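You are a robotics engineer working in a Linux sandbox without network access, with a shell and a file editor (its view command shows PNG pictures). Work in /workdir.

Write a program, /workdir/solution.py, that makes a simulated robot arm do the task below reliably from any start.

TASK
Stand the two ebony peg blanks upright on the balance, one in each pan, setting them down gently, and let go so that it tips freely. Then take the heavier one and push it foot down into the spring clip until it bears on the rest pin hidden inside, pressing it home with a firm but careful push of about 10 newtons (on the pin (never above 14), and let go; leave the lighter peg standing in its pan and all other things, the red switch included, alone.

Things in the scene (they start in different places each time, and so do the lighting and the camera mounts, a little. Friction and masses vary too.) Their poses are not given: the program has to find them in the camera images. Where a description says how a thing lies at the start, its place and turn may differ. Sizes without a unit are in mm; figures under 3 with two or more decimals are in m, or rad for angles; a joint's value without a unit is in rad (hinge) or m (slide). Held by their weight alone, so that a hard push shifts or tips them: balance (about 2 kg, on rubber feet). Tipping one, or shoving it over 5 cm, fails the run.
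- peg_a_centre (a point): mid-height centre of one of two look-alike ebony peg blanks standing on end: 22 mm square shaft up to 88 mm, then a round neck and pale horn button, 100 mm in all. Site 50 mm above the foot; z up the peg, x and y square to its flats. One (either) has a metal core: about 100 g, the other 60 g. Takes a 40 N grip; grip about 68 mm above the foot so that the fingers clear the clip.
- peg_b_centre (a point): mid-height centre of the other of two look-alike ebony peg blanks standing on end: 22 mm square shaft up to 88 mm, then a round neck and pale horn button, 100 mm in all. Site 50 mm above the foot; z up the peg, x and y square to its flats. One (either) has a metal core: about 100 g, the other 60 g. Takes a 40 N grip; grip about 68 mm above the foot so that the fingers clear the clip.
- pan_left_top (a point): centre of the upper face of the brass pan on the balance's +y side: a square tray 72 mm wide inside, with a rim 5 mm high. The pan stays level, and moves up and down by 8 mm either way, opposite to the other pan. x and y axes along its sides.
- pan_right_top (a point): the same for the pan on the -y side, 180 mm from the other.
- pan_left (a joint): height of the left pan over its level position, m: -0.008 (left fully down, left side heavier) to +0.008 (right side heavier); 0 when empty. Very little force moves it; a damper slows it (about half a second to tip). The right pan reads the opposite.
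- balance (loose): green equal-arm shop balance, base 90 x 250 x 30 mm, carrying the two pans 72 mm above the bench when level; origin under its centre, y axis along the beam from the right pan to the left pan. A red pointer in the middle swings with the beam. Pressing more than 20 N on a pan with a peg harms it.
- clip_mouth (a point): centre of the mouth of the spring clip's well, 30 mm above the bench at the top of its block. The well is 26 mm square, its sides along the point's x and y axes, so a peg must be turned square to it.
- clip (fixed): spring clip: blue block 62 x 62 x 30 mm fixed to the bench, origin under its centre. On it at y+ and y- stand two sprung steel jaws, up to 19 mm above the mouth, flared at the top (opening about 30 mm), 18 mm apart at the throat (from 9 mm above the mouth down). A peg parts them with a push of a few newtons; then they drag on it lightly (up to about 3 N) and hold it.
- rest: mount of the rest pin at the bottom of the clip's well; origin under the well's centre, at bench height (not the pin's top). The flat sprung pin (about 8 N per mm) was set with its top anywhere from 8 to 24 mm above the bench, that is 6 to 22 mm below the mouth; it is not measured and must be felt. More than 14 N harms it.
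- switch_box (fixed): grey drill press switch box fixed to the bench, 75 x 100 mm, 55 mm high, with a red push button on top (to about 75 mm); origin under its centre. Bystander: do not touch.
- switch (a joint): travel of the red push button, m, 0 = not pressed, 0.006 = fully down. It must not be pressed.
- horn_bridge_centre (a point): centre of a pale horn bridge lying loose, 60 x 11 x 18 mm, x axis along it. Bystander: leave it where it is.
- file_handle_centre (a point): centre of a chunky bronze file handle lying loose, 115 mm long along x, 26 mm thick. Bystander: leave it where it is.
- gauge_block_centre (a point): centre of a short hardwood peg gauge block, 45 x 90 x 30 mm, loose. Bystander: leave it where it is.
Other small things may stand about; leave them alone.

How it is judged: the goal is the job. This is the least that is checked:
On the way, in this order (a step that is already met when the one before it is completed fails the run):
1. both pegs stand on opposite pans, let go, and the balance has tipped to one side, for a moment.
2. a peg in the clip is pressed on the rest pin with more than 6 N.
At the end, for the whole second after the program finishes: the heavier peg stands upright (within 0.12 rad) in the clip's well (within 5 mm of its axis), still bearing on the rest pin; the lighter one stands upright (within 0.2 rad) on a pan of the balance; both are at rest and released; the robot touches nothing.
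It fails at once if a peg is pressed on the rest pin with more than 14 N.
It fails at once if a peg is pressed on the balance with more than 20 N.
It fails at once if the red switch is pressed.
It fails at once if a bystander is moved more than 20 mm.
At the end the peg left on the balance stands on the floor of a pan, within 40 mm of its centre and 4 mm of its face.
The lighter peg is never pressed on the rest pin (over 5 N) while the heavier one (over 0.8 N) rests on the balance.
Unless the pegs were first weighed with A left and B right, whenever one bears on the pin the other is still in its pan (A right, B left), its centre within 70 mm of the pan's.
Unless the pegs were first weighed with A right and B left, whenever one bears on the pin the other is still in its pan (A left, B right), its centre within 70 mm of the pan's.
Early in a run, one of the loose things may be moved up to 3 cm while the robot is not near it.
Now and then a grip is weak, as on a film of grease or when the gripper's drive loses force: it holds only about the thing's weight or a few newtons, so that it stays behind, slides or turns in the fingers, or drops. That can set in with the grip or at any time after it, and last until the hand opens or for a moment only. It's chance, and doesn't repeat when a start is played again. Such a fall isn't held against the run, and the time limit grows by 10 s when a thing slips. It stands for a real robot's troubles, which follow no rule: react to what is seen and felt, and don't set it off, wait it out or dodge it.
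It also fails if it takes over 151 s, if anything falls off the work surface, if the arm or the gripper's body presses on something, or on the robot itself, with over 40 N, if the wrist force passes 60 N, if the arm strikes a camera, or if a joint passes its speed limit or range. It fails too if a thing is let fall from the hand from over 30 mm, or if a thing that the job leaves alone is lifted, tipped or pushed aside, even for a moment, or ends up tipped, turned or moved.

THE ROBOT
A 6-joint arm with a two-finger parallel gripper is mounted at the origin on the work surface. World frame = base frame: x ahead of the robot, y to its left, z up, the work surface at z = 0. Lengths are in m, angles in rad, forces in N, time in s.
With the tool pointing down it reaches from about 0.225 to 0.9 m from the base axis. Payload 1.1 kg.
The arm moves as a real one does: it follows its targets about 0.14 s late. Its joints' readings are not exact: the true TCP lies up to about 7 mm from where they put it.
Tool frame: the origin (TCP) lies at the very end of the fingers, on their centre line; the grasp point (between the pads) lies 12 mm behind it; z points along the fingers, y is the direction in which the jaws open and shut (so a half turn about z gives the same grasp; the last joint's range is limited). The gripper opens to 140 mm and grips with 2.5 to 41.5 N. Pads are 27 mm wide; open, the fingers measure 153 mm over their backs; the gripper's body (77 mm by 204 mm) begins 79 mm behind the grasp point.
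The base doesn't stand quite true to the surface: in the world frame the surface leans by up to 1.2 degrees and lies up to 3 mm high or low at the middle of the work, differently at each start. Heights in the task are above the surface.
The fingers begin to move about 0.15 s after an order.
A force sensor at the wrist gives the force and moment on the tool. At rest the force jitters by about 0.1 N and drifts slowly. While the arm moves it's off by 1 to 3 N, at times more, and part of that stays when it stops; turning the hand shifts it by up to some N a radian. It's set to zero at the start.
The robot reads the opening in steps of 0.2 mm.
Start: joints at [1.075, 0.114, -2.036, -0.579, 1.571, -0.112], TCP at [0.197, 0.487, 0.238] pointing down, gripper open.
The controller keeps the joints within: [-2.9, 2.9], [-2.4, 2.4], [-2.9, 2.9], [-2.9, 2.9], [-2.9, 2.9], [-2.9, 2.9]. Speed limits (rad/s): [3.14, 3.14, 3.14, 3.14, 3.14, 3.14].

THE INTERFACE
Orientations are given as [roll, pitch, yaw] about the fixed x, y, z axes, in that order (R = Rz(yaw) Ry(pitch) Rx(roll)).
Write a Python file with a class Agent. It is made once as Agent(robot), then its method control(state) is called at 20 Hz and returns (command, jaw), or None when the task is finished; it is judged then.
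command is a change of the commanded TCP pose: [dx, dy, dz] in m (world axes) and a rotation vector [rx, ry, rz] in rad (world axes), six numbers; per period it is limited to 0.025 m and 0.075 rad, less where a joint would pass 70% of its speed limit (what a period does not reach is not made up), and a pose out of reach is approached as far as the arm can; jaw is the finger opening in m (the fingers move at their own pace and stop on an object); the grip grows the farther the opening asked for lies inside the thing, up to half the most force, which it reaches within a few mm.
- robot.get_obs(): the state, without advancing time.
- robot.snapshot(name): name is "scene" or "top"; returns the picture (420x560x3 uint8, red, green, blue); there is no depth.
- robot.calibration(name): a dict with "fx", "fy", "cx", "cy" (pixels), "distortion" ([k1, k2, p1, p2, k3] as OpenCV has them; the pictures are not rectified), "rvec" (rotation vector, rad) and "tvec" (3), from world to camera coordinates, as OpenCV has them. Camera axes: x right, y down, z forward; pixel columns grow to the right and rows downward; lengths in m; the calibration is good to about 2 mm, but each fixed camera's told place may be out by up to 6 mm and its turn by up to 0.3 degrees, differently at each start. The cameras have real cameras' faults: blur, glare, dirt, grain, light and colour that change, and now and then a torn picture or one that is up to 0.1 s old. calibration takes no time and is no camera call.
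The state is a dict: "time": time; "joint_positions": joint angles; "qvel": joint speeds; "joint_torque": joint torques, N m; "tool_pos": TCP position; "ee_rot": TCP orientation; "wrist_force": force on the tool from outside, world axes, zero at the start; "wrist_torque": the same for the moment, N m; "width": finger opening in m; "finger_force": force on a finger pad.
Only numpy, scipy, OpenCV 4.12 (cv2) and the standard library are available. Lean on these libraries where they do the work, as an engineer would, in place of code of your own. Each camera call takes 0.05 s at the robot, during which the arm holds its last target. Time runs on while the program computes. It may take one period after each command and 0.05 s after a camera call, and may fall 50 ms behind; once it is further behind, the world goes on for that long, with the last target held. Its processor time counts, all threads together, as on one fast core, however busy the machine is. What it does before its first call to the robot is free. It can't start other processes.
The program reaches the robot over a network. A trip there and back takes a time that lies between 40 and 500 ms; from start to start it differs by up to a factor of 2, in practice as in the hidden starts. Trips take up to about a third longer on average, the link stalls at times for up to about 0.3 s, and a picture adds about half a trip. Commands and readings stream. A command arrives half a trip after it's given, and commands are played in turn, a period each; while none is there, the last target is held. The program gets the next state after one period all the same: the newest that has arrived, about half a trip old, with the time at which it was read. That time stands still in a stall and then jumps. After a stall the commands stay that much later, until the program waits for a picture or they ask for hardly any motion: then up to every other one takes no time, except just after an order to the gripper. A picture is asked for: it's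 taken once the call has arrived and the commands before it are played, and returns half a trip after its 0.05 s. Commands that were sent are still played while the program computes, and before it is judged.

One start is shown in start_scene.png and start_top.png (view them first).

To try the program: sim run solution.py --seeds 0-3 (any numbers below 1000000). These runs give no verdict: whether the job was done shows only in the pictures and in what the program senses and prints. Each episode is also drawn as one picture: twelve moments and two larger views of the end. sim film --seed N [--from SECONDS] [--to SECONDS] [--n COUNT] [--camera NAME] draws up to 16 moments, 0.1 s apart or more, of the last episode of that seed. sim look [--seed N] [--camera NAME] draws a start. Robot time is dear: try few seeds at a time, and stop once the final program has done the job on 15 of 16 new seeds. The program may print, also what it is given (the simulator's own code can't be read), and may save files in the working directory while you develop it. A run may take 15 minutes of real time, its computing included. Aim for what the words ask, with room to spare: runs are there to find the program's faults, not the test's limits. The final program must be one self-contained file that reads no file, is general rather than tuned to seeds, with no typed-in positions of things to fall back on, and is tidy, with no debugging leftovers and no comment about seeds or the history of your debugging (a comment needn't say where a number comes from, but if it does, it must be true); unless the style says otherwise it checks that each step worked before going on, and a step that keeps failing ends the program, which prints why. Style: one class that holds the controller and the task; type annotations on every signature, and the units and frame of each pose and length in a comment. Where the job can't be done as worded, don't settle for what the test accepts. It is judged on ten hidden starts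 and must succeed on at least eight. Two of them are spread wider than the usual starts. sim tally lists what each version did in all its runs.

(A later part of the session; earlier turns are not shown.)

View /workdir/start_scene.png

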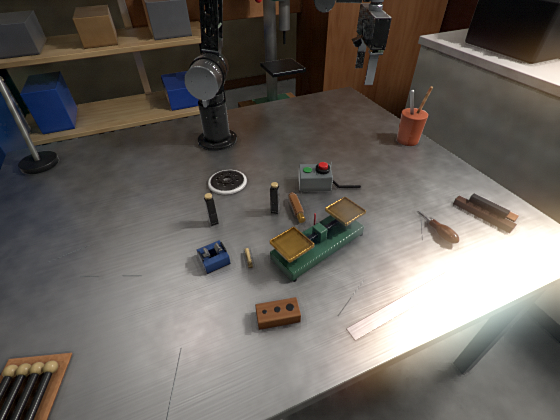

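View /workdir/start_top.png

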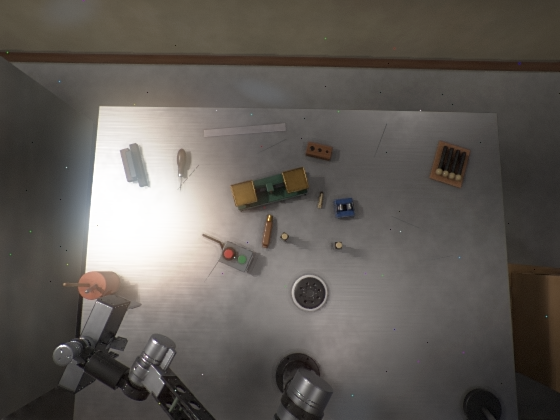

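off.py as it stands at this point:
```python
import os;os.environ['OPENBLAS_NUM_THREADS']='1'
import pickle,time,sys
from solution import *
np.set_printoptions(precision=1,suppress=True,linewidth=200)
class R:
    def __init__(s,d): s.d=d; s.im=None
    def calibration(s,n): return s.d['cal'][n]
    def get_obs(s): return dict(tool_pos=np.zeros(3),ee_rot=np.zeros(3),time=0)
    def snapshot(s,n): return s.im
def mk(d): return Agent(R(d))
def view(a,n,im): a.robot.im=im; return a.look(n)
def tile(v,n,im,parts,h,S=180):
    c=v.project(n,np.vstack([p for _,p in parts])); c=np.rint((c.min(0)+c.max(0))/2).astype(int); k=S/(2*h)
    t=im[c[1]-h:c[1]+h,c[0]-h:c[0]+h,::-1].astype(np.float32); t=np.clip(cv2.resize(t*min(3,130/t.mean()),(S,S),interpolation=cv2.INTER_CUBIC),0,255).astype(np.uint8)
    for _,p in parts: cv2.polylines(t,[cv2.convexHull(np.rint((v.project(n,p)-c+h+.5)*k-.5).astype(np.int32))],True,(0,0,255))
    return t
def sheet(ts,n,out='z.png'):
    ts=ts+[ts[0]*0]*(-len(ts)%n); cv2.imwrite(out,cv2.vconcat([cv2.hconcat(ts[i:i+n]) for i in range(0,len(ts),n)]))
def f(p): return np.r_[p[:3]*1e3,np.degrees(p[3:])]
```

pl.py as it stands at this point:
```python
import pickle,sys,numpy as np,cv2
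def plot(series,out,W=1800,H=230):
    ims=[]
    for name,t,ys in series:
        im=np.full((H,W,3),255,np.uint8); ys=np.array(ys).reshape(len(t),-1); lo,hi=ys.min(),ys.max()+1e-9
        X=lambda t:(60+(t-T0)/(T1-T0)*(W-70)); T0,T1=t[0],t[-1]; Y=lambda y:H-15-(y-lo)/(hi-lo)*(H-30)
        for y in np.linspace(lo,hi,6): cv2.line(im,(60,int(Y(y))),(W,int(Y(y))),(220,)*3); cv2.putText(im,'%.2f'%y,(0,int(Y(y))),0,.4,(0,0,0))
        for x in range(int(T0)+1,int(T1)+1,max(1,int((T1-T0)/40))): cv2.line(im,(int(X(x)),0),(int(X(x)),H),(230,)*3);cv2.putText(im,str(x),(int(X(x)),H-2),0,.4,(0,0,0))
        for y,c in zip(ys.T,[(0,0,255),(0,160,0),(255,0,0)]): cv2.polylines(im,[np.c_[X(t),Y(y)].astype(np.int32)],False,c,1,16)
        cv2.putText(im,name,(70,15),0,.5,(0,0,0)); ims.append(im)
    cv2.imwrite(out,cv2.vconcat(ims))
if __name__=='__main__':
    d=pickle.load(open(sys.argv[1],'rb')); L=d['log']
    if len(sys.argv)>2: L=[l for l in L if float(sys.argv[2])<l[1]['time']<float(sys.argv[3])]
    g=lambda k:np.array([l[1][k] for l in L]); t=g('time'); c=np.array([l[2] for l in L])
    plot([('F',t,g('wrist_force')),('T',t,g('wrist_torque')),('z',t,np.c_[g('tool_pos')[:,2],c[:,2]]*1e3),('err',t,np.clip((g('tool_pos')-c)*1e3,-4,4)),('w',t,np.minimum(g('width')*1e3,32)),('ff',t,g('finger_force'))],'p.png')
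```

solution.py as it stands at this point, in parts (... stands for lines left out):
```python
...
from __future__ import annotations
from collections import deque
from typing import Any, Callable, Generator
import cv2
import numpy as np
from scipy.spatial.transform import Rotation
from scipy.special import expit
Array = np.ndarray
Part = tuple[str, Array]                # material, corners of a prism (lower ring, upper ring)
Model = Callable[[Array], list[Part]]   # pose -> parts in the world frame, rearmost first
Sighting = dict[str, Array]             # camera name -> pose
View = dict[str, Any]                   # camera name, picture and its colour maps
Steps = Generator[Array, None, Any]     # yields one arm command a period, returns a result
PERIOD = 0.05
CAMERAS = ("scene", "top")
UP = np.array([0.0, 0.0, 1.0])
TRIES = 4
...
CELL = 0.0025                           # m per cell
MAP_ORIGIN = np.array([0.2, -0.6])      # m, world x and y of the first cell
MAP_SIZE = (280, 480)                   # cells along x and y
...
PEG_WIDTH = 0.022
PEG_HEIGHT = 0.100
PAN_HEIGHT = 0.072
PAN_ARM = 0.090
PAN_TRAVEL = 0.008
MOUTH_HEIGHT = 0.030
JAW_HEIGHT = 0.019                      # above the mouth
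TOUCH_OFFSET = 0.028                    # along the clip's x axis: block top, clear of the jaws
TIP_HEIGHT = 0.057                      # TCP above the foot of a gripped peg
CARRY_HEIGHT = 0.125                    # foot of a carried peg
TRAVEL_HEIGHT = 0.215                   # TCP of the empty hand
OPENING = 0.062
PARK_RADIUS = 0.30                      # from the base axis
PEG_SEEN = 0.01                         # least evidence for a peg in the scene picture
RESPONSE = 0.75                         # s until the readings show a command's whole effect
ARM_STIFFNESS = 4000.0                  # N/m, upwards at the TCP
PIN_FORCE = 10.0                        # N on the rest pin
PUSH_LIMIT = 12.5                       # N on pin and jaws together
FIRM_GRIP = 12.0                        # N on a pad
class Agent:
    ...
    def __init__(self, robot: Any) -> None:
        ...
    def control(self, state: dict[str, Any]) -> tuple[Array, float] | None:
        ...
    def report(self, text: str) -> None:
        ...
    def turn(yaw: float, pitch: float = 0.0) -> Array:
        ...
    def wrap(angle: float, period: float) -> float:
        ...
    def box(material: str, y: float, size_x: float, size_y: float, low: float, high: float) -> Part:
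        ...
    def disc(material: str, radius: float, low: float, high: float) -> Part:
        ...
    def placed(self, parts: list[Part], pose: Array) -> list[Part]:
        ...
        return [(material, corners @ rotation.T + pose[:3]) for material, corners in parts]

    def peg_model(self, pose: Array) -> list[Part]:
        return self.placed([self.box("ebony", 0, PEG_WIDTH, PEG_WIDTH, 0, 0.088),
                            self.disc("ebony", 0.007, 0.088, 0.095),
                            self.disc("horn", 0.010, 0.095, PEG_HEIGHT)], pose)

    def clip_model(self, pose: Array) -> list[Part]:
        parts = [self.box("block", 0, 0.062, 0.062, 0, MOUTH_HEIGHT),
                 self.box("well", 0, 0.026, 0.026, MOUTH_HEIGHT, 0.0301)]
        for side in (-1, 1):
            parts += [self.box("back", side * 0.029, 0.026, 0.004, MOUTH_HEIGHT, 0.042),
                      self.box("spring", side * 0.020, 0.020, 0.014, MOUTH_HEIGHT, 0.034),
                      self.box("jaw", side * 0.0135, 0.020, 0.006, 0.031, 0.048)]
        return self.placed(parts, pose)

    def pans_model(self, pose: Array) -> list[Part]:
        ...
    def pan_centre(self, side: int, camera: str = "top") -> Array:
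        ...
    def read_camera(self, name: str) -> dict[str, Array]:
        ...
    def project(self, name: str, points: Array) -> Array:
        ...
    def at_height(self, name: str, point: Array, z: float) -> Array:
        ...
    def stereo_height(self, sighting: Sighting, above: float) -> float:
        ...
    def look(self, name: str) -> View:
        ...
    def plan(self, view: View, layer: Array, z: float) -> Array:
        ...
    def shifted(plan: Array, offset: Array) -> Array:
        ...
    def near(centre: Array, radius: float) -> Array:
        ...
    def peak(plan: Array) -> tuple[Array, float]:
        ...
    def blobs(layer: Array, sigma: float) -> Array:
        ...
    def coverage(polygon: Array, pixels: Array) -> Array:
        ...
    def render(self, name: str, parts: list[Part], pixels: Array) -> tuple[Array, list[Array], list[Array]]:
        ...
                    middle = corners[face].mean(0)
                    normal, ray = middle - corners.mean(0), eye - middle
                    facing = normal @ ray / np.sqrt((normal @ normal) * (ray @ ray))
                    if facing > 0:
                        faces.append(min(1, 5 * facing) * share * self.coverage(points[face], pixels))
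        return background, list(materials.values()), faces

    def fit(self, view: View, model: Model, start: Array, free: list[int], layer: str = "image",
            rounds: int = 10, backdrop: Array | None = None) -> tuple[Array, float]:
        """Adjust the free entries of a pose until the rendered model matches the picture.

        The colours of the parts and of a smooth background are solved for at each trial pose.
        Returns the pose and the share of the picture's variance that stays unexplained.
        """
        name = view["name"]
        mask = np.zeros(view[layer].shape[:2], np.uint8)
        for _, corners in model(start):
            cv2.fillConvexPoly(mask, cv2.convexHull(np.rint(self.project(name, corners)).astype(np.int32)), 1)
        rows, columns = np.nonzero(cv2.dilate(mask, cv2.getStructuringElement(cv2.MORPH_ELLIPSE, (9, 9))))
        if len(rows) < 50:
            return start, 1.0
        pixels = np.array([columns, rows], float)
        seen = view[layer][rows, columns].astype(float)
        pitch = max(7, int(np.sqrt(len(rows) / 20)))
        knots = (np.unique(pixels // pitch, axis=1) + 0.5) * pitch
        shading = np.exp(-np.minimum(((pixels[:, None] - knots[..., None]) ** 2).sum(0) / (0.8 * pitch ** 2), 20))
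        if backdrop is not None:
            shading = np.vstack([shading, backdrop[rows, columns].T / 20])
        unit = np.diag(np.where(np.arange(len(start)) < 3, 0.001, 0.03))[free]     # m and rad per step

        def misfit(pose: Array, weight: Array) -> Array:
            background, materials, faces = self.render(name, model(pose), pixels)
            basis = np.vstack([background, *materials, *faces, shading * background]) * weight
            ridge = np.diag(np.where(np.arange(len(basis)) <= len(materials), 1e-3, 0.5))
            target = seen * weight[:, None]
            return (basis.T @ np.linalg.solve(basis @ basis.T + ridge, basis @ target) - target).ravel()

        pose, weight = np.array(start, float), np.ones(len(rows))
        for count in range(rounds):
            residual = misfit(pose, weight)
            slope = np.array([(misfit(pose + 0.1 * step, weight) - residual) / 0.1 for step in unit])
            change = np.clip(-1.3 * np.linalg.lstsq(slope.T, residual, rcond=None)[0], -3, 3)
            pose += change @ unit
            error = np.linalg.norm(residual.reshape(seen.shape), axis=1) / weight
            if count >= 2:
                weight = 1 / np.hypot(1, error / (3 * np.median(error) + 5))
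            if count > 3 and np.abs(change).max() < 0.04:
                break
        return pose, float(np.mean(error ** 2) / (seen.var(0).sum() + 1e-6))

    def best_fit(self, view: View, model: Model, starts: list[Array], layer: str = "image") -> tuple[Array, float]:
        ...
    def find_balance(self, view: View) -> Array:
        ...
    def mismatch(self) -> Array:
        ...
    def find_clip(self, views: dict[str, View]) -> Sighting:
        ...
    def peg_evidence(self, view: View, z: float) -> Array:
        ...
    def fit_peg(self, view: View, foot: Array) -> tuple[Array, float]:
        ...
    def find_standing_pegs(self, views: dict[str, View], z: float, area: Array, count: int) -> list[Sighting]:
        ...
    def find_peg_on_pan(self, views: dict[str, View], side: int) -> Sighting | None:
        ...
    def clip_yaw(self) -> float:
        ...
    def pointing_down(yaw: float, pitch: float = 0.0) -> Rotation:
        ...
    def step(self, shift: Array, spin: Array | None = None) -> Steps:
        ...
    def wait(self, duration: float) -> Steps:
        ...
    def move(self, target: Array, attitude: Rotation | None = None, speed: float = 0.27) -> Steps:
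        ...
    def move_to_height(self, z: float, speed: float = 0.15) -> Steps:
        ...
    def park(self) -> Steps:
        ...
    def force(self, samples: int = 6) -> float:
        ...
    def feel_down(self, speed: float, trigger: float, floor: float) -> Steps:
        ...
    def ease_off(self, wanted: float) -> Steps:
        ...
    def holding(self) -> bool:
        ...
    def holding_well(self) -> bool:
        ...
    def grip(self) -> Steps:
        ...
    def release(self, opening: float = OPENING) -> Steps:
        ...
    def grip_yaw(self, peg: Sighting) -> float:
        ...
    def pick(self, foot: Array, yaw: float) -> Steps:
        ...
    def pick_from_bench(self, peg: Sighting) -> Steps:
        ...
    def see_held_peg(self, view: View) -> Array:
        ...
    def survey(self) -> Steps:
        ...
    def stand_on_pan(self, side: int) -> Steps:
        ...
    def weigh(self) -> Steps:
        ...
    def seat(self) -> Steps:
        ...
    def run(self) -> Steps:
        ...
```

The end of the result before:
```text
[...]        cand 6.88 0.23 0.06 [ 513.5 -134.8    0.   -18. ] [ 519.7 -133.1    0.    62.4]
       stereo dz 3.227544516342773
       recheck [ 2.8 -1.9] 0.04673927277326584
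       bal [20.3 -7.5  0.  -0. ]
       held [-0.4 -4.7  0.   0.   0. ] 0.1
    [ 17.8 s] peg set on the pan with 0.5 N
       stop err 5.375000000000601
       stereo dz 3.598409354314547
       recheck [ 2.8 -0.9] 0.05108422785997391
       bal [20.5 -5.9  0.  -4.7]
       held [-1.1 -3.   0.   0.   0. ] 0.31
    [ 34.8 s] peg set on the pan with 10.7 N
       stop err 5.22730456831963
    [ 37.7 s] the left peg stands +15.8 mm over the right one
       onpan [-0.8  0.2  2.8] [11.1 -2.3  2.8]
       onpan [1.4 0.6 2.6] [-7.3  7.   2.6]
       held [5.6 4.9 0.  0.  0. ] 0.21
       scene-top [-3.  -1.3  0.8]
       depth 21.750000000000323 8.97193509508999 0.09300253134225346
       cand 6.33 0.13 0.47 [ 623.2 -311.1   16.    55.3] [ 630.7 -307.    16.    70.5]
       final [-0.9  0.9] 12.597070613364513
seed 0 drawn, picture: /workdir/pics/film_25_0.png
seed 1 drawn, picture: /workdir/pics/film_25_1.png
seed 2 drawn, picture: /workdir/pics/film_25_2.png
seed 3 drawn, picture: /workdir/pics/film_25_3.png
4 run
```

```bash
cd /workdir; cat > t3.py <<'E'
from off import *
ts=[]
for i in map(int,sys.argv[1:]):
    d=pickle.load(open(f'data/run{i}.pkl','rb')); a=mk(d); a.balance=d['balance'];a.clip=d['clip']
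    for k,x,bg in d['marks']: ts.append(tile(a,'scene',d['pics'][k][1],a.peg_model(x),45,360))
    k=[j for j,p in enumerate(d['pics']) if p[0]=='top'][1]
    ts.append(tile(a,'scene',d['pics'][k-1][1],a.pans_model(a.balance['scene']),75,360))
    ts.append(tile(a,'top',d['pics'][k][1],a.pans_model(a.balance['top']),60,360))
    ts+=[ts[0]*0]*(-len(ts)%5)
    print(i,[(round(p[3],1),f(a.find_balance(view(a,p[0],p[1]))-a.balance[p[0]])) for p in d['pics'][:4]])
sheet(ts,5)
E
python3 t3.py 0 1 2 3; python3 pl.py data/run3.pkl
```

View /workdir/z.png

View /workdir/p.png

```text
0 [(0.0, array([0., 0., 0., 0.])), (0.0, array([0., 0., 0., 0.])), (4.4, array([-0.1,  0.1,  0. ,  0.2])), (11.3, array([  3.2, -17.5,   0. ,   0.4]))]
1 [(0.0, array([0., 0., 0., 0.])), (0.0, array([0., 0., 0., 0.])), (4.9, array([ 23.1, -10.2,   0. ,  -0. ])), (11.9, array([ 23.1, -10.1,   0. ,   0. ]))]
2 [(0.0, array([0., 0., 0., 0.])), (0.0, array([0., 0., 0., 0.])), (4.4, array([14.5, 10.4,  0. , -0. ])), (11.5, array([14.5, 10.4,  0. , -0. ]))]
3 [(0.0, array([0., 0., 0., 0.])), (0.0, array([0., 0., 0., 0.])), (4.6, array([20.2, -7.5,  0. , -0.1])), (11.7, array([20.3, -7.5,  0. , -0. ]))]
```

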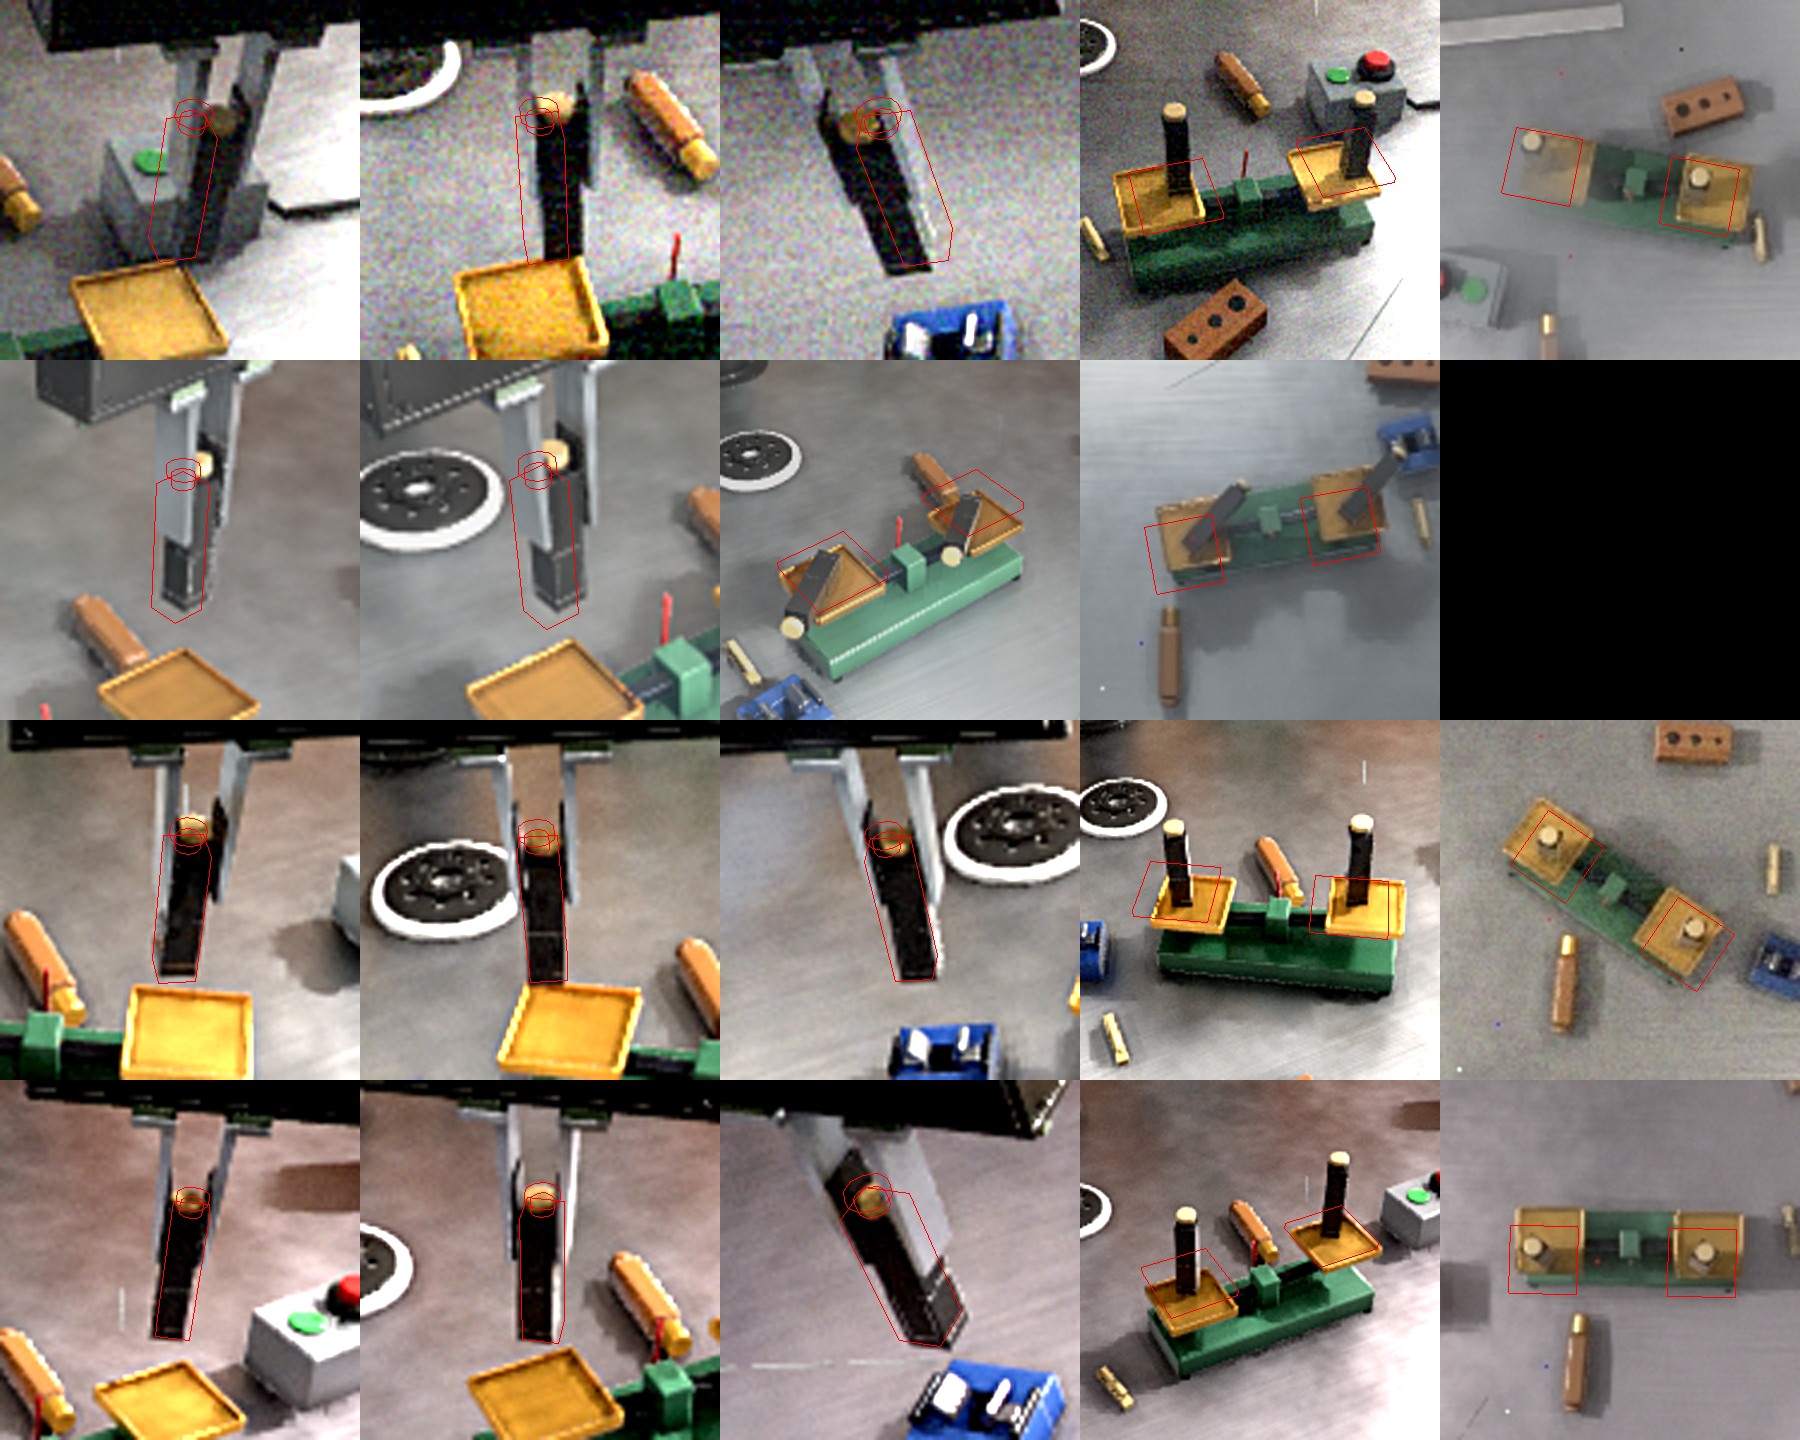

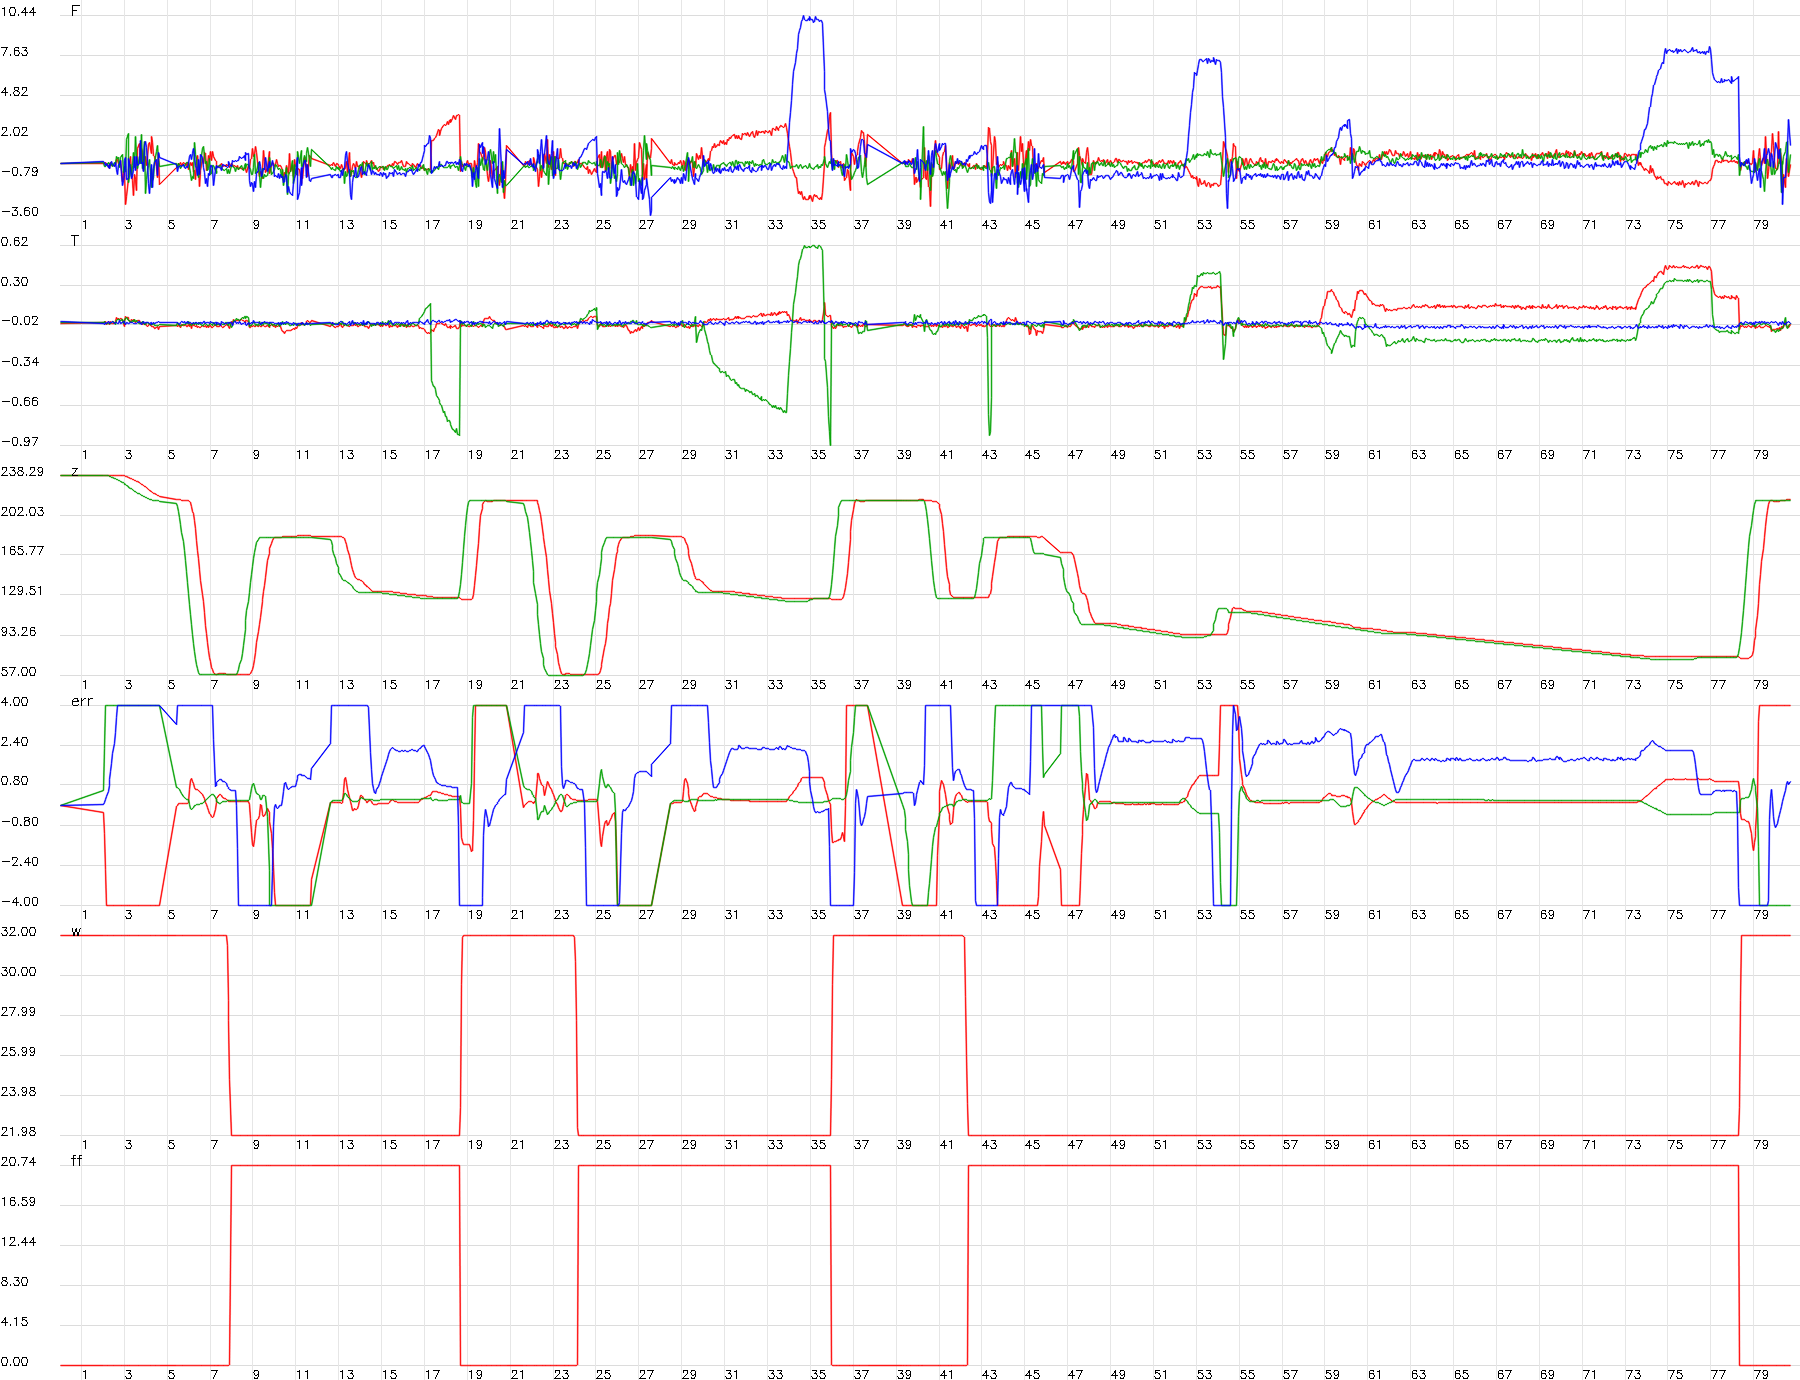

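```bash
cd /workdir; python3 - <<'E'
s=open('solution.py').read()
a=s.index('    def fit(self'); b=s.index('        rows, columns = np.nonzero')
s=s[:a]+'''    def fit(self, view: View, model: Model, starts: Array, free: list[int], layer: str = "image",
            rounds: int = 10, backdrop: Array | None = None) -> tuple[Array, float]:
        """Adjust the free entries of a pose until the rendered model matches the picture.

        It begins at the best of the starting poses (one a row). The colours of the parts and of a
        smooth background are solved for at each trial pose. Returns the pose and the share of the
        picture's variance that stays unexplained.
        """
        name, starts = view["name"], np.array(starts, float, ndmin=2)
        mask = np.zeros(view[layer].shape[:2], np.uint8)
        for start in starts:
            for _, corners in model(start):
                cv2.fillConvexPoly(mask, cv2.convexHull(np.rint(self.project(name, corners)).astype(np.int32)), 1)
'''+s[b:]
s=s.replace("return start, 1.0","return starts[0], 1.0")
s=s.replace("np.where(np.arange(len(start)) < 3, 0.001, 0.03))[free]     #","np.where(np.isin(np.arange(starts.shape[1]), (3, 4)), 0.03, 0.001))[free]  #").replace("# m and rad per step","# rad or m a step")
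s=s.replace("        pose, weight = np.array(start, float), np.ones(len(rows))\n","        weight = np.ones(len(rows))\n        pose = starts[np.argmin([np.abs(misfit(start, weight)).sum() for start in starts])]\n")
s=s.replace('''    def clip_model(''','''    def held_model(self, pose: Array) -> list[Part]:
        """A peg between the fingers: its pose and pitch, then how far (m) it has slid down."""
        hand = np.r_[pose[:3] + (self.turn(*pose[3:5]) @ UP - UP) * 0.069 + pose[5] * UP, pose[3]]
        front = np.sign(self.turn(pose[3])[:, 1] @ (self.cameras["scene"]["eye"] - self.position))
        sides = []
        for side in (-front, front):
            material, finger = self.box(f"finger {side}", side * (0.011 + G[0] + G[1] / 2), G[2], G[1], TIP_HEIGHT, 0.115)
            finger[4:, 1] += side * G[3] * (np.abs(finger[4:, 1]) > 0.011 + G[0] + G[1] / 2)
            pad = self.box("pad", side * (0.011 + G[0] / 2), G[4], G[0], TIP_HEIGHT, G[5])
            sides.append(self.placed([pad, (material, finger)], hand))
        return sides[0][::-1] + self.peg_model(pose[:5]) + sides[1]

    def clip_model(''').replace("TRIES = 4\n","TRIES = 4\nG=[.002,.0045,.027,.005,.027,.105]\n")
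open('solution.py','w').write(s)
E
cat > t4.py <<'E'
from off import *
import solution
ts=[];Gs=[]
for i in map(int,sys.argv[1:]):
    d=pickle.load(open(f'data/run{i}.pkl','rb')); a=mk(d); a.balance=d['balance'];a.clip=d['clip']
    for k,x,bg in d['marks']:
        im=d['pics'][k][1]; a.position=d['pics'][k][2]; V=view(a,'scene',im); x=np.r_[x[:4],0,0]; t0=time.process_time(); bg=bg.astype(float)
        g=np.arange(-3,4)*.004
        p,m=a.fit(V,a.held_model,[x+[u*1.3,v,0,0,0,0] for u in g for v in g],[0,1],rounds=4,backdrop=bg)
        p1,m1=a.fit(V,a.held_model,p,[0,1,5],backdrop=bg)
        p2,m2=a.fit(V,a.held_model,p1,[0,1,4,5],backdrop=bg); t=time.process_time()-t0
        G0=list(solution.G)
        def M(q):
            solution.G[:]=q[6:]; return a.held_model(q)
        p3,m3=a.fit(V,M,np.r_[p1,G0],[0,1,5,6,7,9,11],backdrop=bg); solution.G[:]=G0; Gs.append(p3[6:]*1e3)
        S=[1e3,1e3,1e3,57.3,57.3,1e3]
        print(i,(p1-x)*S,'%.2f'%m1,(p2-x)*S,'%.2f %.2fs'%(m2,t),p3[6:]*1e3)
        ts.append(tile(a,'scene',im,a.held_model(p2),32,360))
print(np.median(Gs,0));sheet(ts,5)
E
python3 t4.py 0 1 2 3
```

View /workdir/z.png

```text
0 [8.1 8.3 0.  0.  0.  5.1] 0.12 [ 8.2  8.2  0.   0.  -0.   5.7] 0.13 0.34s [  2.7   4.1  27.    3.9  27.  101.6]
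0 [-2.7 11.   0.   0.   0.  -7.3] 0.13 [ 3.1  9.2  0.   0.  -4.6 -7.2] 0.11 0.37s [  2.4   3.7  27.    5.6  27.  103.9]
0 [ 3.4 -8.5  0.   0.   0.   0.8] 0.12 [ 3.7 -8.8  0.   0.  -0.9  0.3] 0.12 0.41s [  2.    5.2  27.    2.5  27.  106.2]
1 [-5.9 10.7  0.   0.   0.  -3.6] 0.31 [-6.8 10.1  0.   0.   1.2 -3.7] 0.28 0.34s [  1.    5.8  27.    1.8  27.  104.1]
1 [-8.8 10.6  0.   0.   0.  -3.5] 0.18 [-11.1  10.2   0.    0.    2.   -5.9] 0.14 0.36s [  1.5   5.4  27.    1.4  27.  109.4]
2 [-4.1  3.3  0.   0.   0.  -1.5] 0.17 [-3.9  3.   0.   0.   0.9 -0.4] 0.17 0.33s [  3.7   1.5  27.    1.9  27.  104.2]
2 [6.1 0.2 0.  0.  0.  6.2] 0.17 [5.7 0.2 0.  0.  0.3 6.2] 0.19 0.34s [  3.2   3.2  27.    2.3  27.  109. ]
2 [3.4 5.3 0.  0.  0.  5.1] 0.11 [ 5.1  3.3  0.   0.  -7.6  2.9] 0.09 0.35s [  1.7   6.   27.    1.6  27.  109.8]
3 [-0.1 -4.3  0.   0.   0.   4.9] 0.07 [ 0.  -4.3  0.   0.  -0.3  4.5] 0.08 0.32s [  1.6   0.4  27.    8.6  27.  103.8]
3 [-0.4 -2.4  0.   0.   0.   8.4] 0.21 [ 1.1 -4.3  0.   0.  -5.7  6.9] 0.18 0.33s [  1.6   5.4  27.    2.4  27.  107.8]
3 [4.9 4.3 0.  0.  0.  2.5] 0.10 [ 5.   4.   0.   0.  -0.9  2.1] 0.09 0.36s [  1.7   5.   27.    2.8  27.  104.1]
[  1.7   5.   27.    2.4  27.  104.2]
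```

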